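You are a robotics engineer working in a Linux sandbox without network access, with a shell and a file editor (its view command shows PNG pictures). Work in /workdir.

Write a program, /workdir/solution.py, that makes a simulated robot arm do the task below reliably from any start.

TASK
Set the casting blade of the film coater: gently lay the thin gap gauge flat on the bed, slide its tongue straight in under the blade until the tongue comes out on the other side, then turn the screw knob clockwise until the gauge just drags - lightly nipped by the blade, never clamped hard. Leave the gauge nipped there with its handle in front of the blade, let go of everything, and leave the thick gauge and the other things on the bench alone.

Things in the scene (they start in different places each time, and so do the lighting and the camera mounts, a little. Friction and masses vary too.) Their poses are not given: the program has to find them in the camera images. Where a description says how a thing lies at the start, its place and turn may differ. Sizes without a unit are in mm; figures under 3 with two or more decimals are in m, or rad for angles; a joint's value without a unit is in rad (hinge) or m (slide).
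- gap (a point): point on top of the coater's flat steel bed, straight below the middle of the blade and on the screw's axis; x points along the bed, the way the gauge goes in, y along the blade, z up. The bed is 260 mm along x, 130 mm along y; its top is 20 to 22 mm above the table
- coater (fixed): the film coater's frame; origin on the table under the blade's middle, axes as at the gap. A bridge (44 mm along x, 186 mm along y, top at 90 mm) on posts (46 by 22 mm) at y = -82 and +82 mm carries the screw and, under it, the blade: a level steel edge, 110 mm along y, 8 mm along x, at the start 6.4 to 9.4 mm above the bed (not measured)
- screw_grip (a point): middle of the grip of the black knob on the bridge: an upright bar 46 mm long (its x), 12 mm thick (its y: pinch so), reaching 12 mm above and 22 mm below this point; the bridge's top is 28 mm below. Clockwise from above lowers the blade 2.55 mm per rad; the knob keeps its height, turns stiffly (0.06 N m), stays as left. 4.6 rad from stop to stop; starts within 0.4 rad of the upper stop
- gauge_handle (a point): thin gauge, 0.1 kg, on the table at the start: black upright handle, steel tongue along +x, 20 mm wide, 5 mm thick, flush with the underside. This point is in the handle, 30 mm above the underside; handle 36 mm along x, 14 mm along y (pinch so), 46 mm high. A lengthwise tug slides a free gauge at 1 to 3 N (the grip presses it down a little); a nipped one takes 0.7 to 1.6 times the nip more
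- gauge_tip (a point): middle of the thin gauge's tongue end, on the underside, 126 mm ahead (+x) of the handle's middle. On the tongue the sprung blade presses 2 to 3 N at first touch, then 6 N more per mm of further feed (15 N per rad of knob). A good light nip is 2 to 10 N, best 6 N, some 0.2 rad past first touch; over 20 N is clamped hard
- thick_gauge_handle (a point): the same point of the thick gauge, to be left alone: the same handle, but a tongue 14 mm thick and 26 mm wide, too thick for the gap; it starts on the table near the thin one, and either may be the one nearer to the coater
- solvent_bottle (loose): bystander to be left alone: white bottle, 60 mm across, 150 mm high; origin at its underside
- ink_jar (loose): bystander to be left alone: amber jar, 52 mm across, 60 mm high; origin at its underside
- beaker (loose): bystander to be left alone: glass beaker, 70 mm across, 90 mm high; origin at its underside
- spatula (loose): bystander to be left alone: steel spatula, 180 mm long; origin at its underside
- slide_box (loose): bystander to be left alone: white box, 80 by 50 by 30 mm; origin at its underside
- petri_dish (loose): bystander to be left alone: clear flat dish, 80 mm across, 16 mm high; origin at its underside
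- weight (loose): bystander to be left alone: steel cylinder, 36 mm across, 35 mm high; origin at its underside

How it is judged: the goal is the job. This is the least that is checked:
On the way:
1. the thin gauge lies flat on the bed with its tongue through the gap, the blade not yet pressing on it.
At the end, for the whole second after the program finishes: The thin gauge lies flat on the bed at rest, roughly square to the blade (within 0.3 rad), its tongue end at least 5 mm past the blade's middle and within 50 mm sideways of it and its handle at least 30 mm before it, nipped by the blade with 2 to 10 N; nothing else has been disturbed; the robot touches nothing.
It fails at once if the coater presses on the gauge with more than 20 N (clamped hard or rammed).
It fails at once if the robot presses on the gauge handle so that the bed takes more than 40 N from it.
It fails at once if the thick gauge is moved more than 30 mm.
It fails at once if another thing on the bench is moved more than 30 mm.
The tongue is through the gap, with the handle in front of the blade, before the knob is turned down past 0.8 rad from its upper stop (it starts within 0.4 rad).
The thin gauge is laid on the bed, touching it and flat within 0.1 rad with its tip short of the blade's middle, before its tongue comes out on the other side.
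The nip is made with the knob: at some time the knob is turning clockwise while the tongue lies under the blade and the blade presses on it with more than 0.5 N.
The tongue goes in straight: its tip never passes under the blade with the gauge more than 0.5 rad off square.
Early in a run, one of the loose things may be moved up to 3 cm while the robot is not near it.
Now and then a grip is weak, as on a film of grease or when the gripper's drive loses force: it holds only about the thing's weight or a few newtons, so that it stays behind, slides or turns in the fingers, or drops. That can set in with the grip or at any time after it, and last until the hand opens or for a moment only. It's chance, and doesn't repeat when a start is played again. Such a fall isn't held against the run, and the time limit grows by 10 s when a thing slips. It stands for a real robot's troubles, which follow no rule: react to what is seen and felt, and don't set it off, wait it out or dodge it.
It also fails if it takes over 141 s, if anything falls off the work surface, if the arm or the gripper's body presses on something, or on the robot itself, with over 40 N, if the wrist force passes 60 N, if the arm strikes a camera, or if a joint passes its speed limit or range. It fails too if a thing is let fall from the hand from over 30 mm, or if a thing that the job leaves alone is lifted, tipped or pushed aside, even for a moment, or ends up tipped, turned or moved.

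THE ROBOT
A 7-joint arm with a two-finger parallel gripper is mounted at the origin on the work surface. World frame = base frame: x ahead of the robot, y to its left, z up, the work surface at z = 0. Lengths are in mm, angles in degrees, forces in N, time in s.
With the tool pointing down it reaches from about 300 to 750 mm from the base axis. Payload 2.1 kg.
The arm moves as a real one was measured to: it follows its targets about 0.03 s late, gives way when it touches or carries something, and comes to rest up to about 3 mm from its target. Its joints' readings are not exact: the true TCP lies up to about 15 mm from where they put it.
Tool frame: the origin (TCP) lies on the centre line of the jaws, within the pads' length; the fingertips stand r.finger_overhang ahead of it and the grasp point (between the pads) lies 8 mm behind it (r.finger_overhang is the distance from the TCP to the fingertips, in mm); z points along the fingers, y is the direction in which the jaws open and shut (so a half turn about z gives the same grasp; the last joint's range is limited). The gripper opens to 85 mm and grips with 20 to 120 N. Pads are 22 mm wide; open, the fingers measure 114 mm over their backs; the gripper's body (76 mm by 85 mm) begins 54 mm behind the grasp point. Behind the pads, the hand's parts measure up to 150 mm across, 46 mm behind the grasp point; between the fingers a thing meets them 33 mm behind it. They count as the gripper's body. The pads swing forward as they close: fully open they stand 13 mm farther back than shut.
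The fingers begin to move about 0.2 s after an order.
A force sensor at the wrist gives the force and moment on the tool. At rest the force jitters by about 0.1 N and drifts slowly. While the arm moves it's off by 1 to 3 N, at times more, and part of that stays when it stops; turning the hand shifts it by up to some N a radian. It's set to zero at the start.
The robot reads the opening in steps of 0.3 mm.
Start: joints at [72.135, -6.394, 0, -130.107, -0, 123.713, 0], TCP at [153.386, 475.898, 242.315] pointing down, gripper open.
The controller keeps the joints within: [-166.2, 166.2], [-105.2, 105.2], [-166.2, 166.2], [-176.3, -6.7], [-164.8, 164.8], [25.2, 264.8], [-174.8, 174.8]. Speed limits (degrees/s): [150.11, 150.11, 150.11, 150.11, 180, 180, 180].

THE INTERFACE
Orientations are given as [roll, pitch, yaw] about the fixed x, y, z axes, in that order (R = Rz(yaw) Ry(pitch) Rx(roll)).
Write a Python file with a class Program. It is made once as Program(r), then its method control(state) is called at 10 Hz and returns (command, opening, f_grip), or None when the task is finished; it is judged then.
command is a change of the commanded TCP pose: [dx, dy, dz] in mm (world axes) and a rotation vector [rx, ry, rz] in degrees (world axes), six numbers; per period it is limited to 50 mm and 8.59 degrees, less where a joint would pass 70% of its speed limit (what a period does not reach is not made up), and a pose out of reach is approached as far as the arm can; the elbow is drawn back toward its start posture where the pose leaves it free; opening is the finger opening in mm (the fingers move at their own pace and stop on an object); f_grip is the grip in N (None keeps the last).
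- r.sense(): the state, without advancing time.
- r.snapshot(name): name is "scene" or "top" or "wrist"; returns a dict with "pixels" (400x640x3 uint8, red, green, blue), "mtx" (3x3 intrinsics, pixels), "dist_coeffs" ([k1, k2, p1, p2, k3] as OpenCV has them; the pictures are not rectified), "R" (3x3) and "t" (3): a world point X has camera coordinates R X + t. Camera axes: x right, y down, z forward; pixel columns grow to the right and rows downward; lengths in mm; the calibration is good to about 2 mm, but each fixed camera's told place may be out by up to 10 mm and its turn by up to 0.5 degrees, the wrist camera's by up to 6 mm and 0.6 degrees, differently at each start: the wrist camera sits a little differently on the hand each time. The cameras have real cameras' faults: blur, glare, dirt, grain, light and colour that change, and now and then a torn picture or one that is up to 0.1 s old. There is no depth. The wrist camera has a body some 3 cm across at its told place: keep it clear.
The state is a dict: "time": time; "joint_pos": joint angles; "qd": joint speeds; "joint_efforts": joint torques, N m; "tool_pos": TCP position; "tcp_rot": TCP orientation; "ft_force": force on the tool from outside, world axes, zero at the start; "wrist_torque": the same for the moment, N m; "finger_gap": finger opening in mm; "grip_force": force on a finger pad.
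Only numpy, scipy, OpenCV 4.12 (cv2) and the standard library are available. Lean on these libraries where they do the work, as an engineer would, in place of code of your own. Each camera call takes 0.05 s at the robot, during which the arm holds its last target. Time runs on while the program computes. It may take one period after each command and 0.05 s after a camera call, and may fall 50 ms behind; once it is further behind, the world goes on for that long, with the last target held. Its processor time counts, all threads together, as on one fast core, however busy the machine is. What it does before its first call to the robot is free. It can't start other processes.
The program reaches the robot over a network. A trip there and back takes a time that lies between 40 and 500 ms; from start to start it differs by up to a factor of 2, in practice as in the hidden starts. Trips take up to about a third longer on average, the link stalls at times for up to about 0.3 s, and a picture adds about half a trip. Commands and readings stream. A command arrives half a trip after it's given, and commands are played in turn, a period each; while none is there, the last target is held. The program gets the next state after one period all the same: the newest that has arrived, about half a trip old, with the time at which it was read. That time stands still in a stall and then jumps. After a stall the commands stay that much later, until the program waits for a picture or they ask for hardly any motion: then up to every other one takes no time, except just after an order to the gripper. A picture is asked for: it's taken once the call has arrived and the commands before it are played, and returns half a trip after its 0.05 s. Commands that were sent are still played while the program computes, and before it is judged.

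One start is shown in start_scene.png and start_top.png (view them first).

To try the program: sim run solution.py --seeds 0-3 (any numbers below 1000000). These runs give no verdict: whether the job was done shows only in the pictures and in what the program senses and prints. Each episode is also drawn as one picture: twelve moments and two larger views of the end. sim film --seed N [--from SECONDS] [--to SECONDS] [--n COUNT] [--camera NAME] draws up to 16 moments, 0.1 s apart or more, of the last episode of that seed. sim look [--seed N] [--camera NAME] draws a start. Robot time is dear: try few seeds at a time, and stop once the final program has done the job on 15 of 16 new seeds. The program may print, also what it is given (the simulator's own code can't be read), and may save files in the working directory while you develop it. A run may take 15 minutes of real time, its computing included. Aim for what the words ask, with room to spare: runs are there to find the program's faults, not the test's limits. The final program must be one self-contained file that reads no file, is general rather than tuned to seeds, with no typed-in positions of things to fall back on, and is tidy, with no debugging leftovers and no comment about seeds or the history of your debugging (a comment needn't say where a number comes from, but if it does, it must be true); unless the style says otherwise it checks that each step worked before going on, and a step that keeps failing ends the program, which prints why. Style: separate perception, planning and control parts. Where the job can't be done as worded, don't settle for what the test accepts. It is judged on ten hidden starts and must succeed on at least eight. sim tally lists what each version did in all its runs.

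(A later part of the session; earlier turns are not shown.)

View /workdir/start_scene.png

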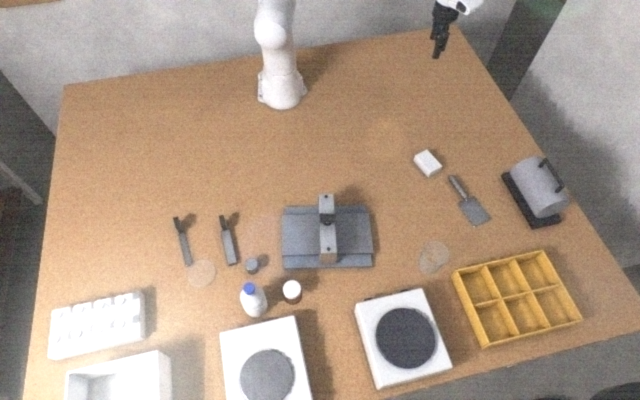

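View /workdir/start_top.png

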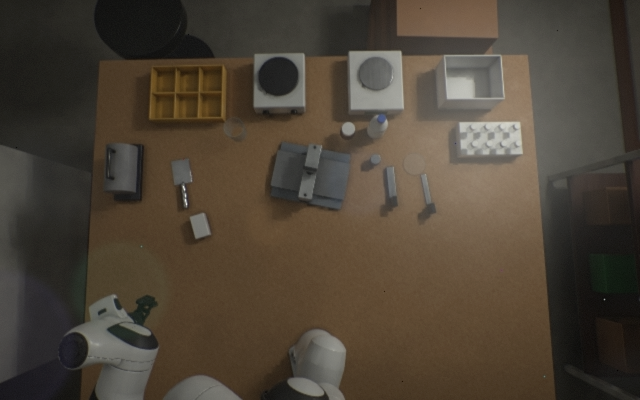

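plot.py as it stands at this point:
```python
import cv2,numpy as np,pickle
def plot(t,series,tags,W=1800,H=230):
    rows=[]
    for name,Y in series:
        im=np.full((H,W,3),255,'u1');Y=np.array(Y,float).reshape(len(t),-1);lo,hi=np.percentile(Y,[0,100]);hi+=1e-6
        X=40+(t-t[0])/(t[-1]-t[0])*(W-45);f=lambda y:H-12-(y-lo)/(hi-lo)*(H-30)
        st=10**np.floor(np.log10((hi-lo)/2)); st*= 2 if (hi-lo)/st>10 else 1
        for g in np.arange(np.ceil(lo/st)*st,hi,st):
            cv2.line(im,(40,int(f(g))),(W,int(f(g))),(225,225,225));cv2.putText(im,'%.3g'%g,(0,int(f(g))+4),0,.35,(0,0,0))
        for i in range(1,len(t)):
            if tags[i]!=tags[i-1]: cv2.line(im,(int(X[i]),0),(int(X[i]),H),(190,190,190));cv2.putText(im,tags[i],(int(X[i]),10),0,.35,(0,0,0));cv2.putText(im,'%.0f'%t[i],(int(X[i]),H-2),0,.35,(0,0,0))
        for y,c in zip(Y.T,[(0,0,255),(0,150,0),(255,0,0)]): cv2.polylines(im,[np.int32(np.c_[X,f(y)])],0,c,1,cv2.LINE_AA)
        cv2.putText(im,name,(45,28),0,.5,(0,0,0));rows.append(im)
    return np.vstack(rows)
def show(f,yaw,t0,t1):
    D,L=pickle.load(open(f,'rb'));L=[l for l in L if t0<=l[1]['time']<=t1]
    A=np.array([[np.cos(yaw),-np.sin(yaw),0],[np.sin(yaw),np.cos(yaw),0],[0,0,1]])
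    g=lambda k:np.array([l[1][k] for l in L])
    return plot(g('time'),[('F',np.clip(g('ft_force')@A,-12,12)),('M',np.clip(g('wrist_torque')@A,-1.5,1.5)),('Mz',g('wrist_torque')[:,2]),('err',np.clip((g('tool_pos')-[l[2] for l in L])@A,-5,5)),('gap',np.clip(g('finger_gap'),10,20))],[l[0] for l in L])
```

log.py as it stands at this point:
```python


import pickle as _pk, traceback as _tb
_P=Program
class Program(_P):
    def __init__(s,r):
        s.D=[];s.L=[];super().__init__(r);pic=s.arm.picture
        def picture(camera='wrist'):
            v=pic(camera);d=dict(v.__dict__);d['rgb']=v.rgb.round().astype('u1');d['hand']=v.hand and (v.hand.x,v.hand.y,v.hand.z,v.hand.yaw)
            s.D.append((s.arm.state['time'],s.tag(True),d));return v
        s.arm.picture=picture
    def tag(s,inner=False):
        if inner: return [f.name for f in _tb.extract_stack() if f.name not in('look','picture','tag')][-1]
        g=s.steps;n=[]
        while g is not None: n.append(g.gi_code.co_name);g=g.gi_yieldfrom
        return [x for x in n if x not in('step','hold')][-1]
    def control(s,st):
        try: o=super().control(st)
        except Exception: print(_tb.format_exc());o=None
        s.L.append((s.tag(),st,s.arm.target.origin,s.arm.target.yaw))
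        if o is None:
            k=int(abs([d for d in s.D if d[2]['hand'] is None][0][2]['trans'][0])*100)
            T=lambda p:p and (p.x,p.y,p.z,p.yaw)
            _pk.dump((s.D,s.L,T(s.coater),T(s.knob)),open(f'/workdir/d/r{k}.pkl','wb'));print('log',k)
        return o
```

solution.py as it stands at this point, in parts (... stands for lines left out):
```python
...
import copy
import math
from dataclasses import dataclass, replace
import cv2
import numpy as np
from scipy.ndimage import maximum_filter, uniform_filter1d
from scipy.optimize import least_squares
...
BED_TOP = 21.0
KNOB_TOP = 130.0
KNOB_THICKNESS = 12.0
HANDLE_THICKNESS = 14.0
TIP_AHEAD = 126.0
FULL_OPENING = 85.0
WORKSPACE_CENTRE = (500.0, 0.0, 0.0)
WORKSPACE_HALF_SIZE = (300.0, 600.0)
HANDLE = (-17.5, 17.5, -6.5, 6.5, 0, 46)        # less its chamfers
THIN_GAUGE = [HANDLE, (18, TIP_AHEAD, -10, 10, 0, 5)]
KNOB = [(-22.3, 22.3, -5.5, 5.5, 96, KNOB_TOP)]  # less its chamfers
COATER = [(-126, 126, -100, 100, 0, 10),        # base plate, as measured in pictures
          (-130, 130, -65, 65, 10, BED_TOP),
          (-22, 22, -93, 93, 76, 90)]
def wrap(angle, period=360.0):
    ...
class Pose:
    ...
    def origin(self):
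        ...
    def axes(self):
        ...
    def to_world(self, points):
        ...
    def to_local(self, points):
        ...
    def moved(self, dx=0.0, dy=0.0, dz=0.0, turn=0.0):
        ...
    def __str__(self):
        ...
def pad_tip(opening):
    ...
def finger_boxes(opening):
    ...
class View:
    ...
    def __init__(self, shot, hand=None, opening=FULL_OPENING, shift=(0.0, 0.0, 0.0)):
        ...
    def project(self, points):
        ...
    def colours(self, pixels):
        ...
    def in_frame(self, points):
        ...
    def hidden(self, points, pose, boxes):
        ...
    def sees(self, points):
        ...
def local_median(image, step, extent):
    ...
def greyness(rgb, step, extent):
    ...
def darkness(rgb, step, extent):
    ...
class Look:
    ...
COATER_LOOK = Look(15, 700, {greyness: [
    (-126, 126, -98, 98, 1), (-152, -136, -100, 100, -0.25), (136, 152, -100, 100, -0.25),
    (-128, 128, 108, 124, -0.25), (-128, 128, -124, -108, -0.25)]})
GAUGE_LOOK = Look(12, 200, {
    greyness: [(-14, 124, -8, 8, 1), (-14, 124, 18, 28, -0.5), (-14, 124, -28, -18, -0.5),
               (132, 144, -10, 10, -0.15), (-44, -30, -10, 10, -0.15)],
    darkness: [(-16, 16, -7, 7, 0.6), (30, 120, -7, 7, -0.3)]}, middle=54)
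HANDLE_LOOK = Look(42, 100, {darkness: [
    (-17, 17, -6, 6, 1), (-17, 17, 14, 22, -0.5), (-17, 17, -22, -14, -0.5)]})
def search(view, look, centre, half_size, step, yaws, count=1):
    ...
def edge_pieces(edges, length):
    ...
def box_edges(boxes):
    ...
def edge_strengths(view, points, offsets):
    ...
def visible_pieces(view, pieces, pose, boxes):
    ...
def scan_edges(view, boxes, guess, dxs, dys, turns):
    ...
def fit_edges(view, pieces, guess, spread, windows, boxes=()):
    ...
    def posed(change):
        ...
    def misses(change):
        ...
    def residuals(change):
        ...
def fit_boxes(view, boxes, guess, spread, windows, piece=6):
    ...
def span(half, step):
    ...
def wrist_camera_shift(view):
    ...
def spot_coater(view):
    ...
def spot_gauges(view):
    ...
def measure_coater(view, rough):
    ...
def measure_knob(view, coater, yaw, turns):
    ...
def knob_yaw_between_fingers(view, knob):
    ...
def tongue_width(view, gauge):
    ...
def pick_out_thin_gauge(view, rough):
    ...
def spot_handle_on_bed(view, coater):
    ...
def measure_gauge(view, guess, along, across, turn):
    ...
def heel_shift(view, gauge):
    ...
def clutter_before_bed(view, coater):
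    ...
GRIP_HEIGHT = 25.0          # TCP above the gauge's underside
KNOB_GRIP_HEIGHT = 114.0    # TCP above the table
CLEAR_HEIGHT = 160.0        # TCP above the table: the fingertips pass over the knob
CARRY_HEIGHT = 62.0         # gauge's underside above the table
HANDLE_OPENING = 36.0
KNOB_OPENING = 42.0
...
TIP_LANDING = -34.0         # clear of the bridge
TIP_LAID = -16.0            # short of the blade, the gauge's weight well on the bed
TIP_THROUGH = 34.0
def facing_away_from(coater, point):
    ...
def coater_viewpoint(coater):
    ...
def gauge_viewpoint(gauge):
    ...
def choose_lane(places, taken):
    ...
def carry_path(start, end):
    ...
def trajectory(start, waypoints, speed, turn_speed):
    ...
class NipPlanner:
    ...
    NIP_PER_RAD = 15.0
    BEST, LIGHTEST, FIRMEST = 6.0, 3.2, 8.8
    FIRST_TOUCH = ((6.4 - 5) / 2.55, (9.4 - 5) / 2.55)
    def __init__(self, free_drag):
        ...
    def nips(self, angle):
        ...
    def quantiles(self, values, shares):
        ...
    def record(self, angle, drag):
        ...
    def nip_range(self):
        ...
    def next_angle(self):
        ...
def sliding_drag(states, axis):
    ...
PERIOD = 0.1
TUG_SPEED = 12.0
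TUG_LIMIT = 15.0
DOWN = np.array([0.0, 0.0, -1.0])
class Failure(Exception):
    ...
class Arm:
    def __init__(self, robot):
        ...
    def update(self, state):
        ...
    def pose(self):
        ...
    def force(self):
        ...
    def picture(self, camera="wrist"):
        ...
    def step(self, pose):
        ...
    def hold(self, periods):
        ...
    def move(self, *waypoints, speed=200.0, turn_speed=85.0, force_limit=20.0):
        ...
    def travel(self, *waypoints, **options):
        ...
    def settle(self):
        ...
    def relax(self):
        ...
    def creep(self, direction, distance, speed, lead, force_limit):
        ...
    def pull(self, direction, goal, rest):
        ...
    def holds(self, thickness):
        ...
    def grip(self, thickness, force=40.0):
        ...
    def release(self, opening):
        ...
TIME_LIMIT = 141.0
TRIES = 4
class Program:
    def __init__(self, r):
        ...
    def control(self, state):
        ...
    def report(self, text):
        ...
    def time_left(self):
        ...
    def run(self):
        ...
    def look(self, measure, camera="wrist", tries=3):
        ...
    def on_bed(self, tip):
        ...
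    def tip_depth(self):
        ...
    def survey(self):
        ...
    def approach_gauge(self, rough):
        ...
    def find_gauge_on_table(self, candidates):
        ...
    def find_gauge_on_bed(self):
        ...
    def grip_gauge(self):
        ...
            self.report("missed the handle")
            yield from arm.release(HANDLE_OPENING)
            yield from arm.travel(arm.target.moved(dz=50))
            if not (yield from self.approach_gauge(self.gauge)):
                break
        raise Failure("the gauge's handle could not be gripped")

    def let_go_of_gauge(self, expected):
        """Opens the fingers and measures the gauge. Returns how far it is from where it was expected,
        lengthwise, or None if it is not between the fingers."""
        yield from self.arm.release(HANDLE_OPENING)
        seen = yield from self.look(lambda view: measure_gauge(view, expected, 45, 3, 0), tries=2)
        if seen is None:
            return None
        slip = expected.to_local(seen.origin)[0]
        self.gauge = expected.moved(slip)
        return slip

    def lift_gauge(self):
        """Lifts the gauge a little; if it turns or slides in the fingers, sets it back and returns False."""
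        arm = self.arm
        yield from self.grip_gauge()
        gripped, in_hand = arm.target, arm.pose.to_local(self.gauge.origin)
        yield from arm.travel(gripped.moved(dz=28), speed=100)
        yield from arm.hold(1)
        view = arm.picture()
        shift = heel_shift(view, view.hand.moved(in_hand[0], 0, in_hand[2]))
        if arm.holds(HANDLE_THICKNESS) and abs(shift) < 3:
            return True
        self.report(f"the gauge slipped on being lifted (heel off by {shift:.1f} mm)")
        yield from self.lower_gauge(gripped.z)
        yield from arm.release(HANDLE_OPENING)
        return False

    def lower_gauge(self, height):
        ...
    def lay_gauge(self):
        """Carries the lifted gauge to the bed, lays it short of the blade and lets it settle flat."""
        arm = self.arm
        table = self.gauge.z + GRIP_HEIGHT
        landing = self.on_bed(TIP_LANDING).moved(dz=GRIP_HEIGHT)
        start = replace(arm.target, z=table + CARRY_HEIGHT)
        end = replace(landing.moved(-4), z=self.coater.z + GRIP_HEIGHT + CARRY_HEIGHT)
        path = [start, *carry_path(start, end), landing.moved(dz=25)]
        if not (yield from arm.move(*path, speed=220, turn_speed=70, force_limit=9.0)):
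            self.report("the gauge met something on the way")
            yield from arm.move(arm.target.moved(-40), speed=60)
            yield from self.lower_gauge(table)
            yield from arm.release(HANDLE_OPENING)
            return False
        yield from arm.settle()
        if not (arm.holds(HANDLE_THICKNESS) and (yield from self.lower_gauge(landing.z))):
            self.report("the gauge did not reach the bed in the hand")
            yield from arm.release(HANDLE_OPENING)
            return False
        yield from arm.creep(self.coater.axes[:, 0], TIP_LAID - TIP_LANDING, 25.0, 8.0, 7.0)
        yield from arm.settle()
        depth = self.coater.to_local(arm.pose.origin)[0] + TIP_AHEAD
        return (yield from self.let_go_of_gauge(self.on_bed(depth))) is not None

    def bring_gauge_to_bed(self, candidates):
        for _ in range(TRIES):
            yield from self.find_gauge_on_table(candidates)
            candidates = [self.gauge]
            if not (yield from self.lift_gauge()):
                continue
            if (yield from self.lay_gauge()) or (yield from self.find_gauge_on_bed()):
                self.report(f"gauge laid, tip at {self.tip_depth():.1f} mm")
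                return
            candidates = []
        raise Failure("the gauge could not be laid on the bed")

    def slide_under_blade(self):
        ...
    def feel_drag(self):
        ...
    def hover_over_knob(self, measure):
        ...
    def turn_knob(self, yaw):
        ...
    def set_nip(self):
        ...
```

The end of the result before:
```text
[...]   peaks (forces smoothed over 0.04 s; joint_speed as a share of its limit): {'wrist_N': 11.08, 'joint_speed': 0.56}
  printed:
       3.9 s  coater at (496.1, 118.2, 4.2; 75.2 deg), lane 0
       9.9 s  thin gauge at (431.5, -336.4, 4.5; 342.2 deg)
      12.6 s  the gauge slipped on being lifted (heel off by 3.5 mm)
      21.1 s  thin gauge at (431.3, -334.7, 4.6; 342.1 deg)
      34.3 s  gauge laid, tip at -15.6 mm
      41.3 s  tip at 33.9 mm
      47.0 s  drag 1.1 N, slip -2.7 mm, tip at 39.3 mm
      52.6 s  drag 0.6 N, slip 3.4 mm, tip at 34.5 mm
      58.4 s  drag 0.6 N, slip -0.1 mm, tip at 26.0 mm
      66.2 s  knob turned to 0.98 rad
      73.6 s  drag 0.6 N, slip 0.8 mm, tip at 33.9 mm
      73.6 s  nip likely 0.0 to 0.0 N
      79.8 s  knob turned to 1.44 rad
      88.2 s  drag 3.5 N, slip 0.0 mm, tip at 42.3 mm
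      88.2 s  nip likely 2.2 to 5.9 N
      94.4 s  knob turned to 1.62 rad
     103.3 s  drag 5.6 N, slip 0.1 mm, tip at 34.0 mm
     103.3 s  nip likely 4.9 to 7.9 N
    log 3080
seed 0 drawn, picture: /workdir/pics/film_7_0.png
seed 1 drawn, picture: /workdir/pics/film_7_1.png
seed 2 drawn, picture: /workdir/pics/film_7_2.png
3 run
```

```bash
cd /workdir; cat > tl.py <<'E'
from solution import *
import pickle
def load(k):
    D,L,c,kn=pickle.load(open(f'd/r{k}.pkl','rb'));V=[]
    for t,tag,d in D:
        v=View.__new__(View);v.__dict__=dict(d);v.rgb=d['rgb'].astype('f4');v.hand=d['hand'] and Pose(*d['hand']);V.append((t,tag,v))
    return V,L,c and Pose(*c)
def draw(v,items=(),k=1.5,txt='',crop=(200,400,260,450)):
    im=cv2.resize((255*(v.rgb[...,::-1]/np.percentile(v.rgb,99.5)).clip(0,1)**.7).astype('u1'),None,fx=k,fy=k,interpolation=cv2.INTER_CUBIC)
    for pose,boxes in items:
        if pose is None: continue
        for p in v.project(pose.to_world(visible_pieces(v,edge_pieces(box_edges(boxes),8),pose,boxes)).reshape(-1,3))[::2]: cv2.circle(im,tuple(np.int32((p+.5)*k)),1,(0,255,0))
    a,b,c,d=[int(x*k) for x in crop];im=im[a:b,c:d].copy();cv2.putText(im,txt,(2,12),0,.42,(0,255,255));return im
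def sheet(out,n,f='m.png'):
    out=list(out)
    while len(out)%n: out.append(out[0]*0)
    cv2.imwrite(f,np.vstack([np.hstack(out[i:i+n]) for i in range(0,len(out),n)]))
E
cat > t5.py <<'E'
from tl import *
out=[]
for k in (1852,746,3080):
    V,L,c=load(k)
    for t,tag,v in V:
        if tag=='lift_gauge': out.append(draw(v,[(v.hand.moved(dz=-25),[HANDLE])],txt=f'{k} {t:.0f} {tag}'))
        if tag=='let_go_of_gauge':
            e=v.hand.moved(dz=-25);g=measure_gauge(v,e,45,3,0)
            out.append(draw(v,[(g,THIN_GAUGE)],txt=f'{k} {t:.0f} {e.to_local(g.origin).round(1)}'))
sheet(out,6)
E
python3 t5.py
```

View /workdir/m.png

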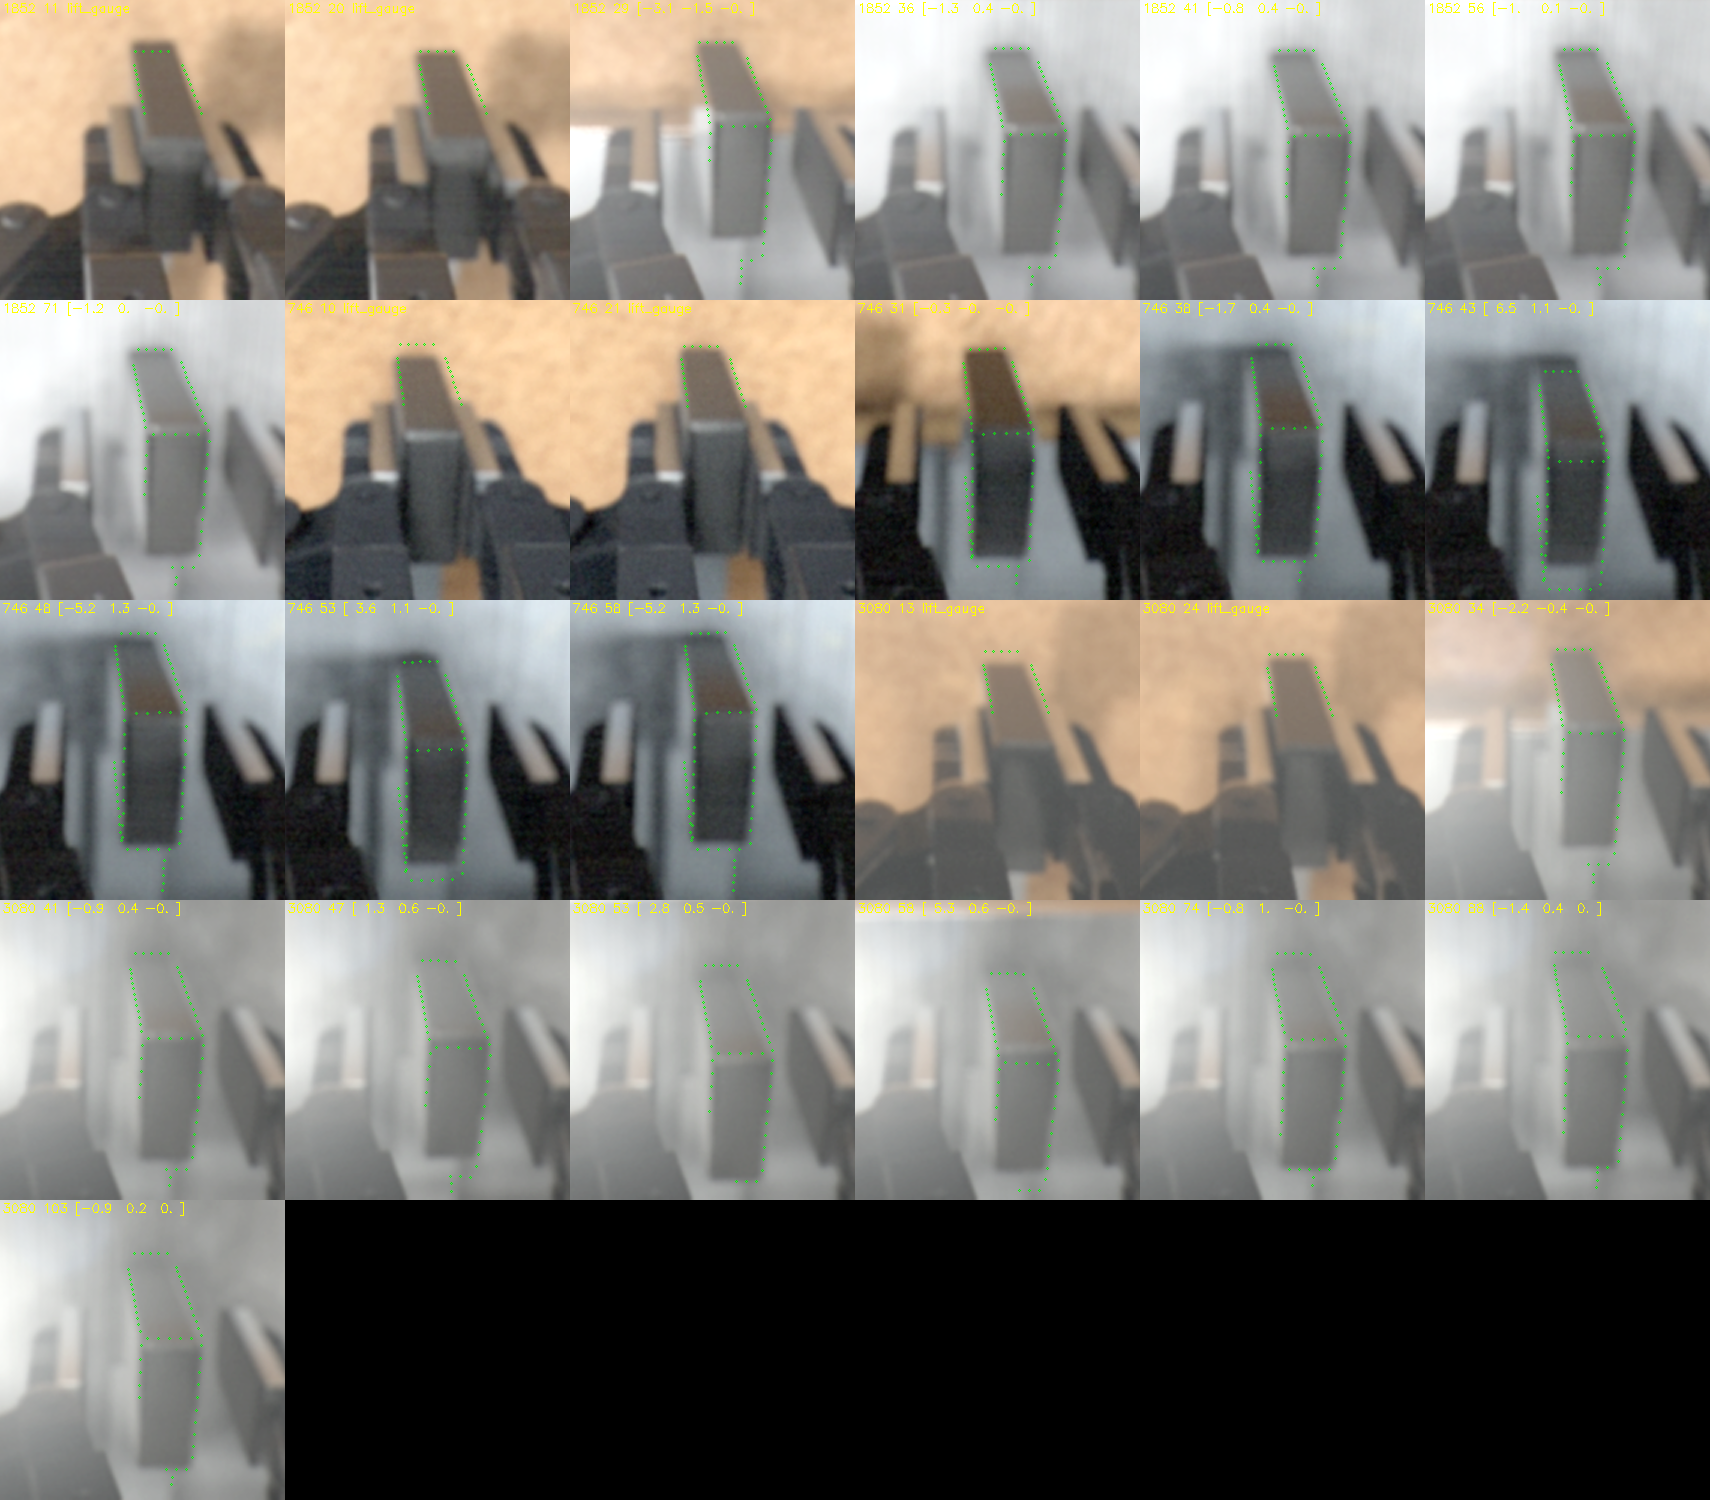

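```bash
cd /workdir; python3 - <<'E'
import pickle,numpy as np
D,L=pickle.load(open('d/exp746.pkl','rb'))
for l in L:
    s=l[1]
    if 39<s['time']<42: print(round(s['time'],1),s['tool_pos'].round(1),l[2].round(1),s['ft_force'].round(1),s['finger_gap'])
E
cat > t5.py <<'E'
from tl import *
from plot import plot
out=[]
for k in (1852,746,3080):
    V,L,c=load(k)
    for t,tag,v in V:
        if tag=='approach_gauge':
            e=v.hand.moved(dz=-75);g=measure_gauge(v,e,9,6,4);out.append(draw(v,[(g,THIN_GAUGE)],k=3,crop=(170,370,280,420),txt=str(e.to_local(g.origin).round(1))))
sheet(out,3,'m2.png')
V,L,c=load(3080);L=[l for l in L if 24<l[1]['time']<75];A=c.axes
g=lambda k:np.array([l[1][k] for l in L])
cv2.imwrite('m.png',plot(g('time'),[('F',g('ft_force')@A),('M',np.clip(g('wrist_torque')@A,-1.5,1.5)),('err',np.clip((g('tool_pos')-[l[2] for l in L])@A,-8,8)),('z',np.clip(g('tool_pos')[:,2],45,65)),('gap',np.clip(g('finger_gap'),10,20))],[l[0][:5] for l in L]))
E
python3 t5.py
```

View /workdir/m.png

View /workdir/m2.png

```text
39.1 [524.8  83.7 124.7] [526.7  81.6  97.1] [0.1 1.3 0.9] 45.08
39.2 [525.6  83.1 111.3] [526.7  81.6  97.1] [0.7 0.8 0.2] 45.08
39.3 [527.5  82.9 105.8] [526.7  81.6  97.1] [-2.   0.2  1. ] 45.08
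39.4 [527.5  82.9 105.2] [526.7  81.6  97.1] [-4.2  0.6 16.5] 45.08
39.5 [527.5  82.9 105.2] [526.7  81.6  97.1] [-4.4  0.4 16.5] 45.08
39.6 [527.5  82.9 105.2] [526.7  81.6  97.1] [-4.4  0.6 16.8] 45.08
39.7 [527.5  82.9 105.2] [526.7  81.6  97.1] [-4.4  0.6 17. ] 45.08
39.8 [527.5  82.9 105.2] [526.7  81.6  97.1] [-4.5  0.7 17.1] 45.08
39.9 [527.5  82.9 105.2] [526.7  81.6  97.1] [-4.6  0.7 17.2] 45.08
40.0 [527.5  82.9 105.2] [526.7  81.6  97.1] [-4.8  0.7 17.4] 45.08
40.1 [527.5  82.9 105.2] [526.7  81.6  97.1] [-2.2  1.1 17.1] 44.519999999999996
40.2 [527.   82.7 106.8] [526.7  81.6  97.1] [-2.   1.1 12.5] 30.799999999999997
40.3 [520.6  81.9 107.6] [526.7  81.6  97.1] [-26.3  -1.9  37.4] 15.959999999999999
40.4 [518.4  81.6 107.7] [526.7  81.6  97.1] [-19.1  -1.2  24.6] 11.76
40.5 [518.5  81.6 107.7] [526.7  81.6  97.1] [-21.9  -1.1  28.5] 11.76
40.6 [518.5  81.6 107.7] [526.7  81.6  97.1] [-21.9  -1.   28.7] 11.76
40.7 [518.5  81.6 107.7] [526.7  81.6  97.1] [-22.   -1.1  28.9] 11.76
40.8 [518.5  81.6 107.7] [526.7  81.6  97.1] [-21.9  -1.   29. ] 11.76
40.9 [518.5  81.6 107.7] [526.7  81.6  97.1] [-22.   -1.   29.1] 11.76
41.0 [518.5  81.6 107.7] [526.7  81.6  97.1] [-21.9  -1.   29.3] 11.76
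41.1 [518.5  81.6 107.7] [526.7  81.6  97.1] [-21.9  -1.   29.3] 11.76
41.2 [518.5  81.6 107.7] [526.7  81.6  97.1] [-22.   -1.   29.5] 11.76
41.3 [518.5  81.7 107.7] [526.7  81.6  97.1] [-22.   -0.6  30. ] 11.76
41.4 [518.4  81.7 107.7] [526.7  81.6  97.1] [-23.   -2.5  30.7] 11.76
41.5 [518.4  81.7 107.7] [526.7  81.6  97.1] [-23.3  -1.5  31. ] 11.76
41.6 [518.4  81.7 107.7] [526.7  81.6  97.1] [-23.4  -2.7  31. ] 11.76
41.7 [518.4  81.7 107.7] [526.7  81.6  97.1] [-23.8  -2.3  30.9] 11.76
41.8 [518.3  81.7 107.7] [526.7  81.6  97.1] [-23.6  -2.2  31.4] 11.76
41.9 [518.3  81.7 107.7] [526.7  81.6  97.1] [-23.7  -1.8  30.9] 11.76
42.0 [518.3  81.7 107.7] [526.7  81.6  97.1] [-23.8  -1.4  30.9] 11.76
```

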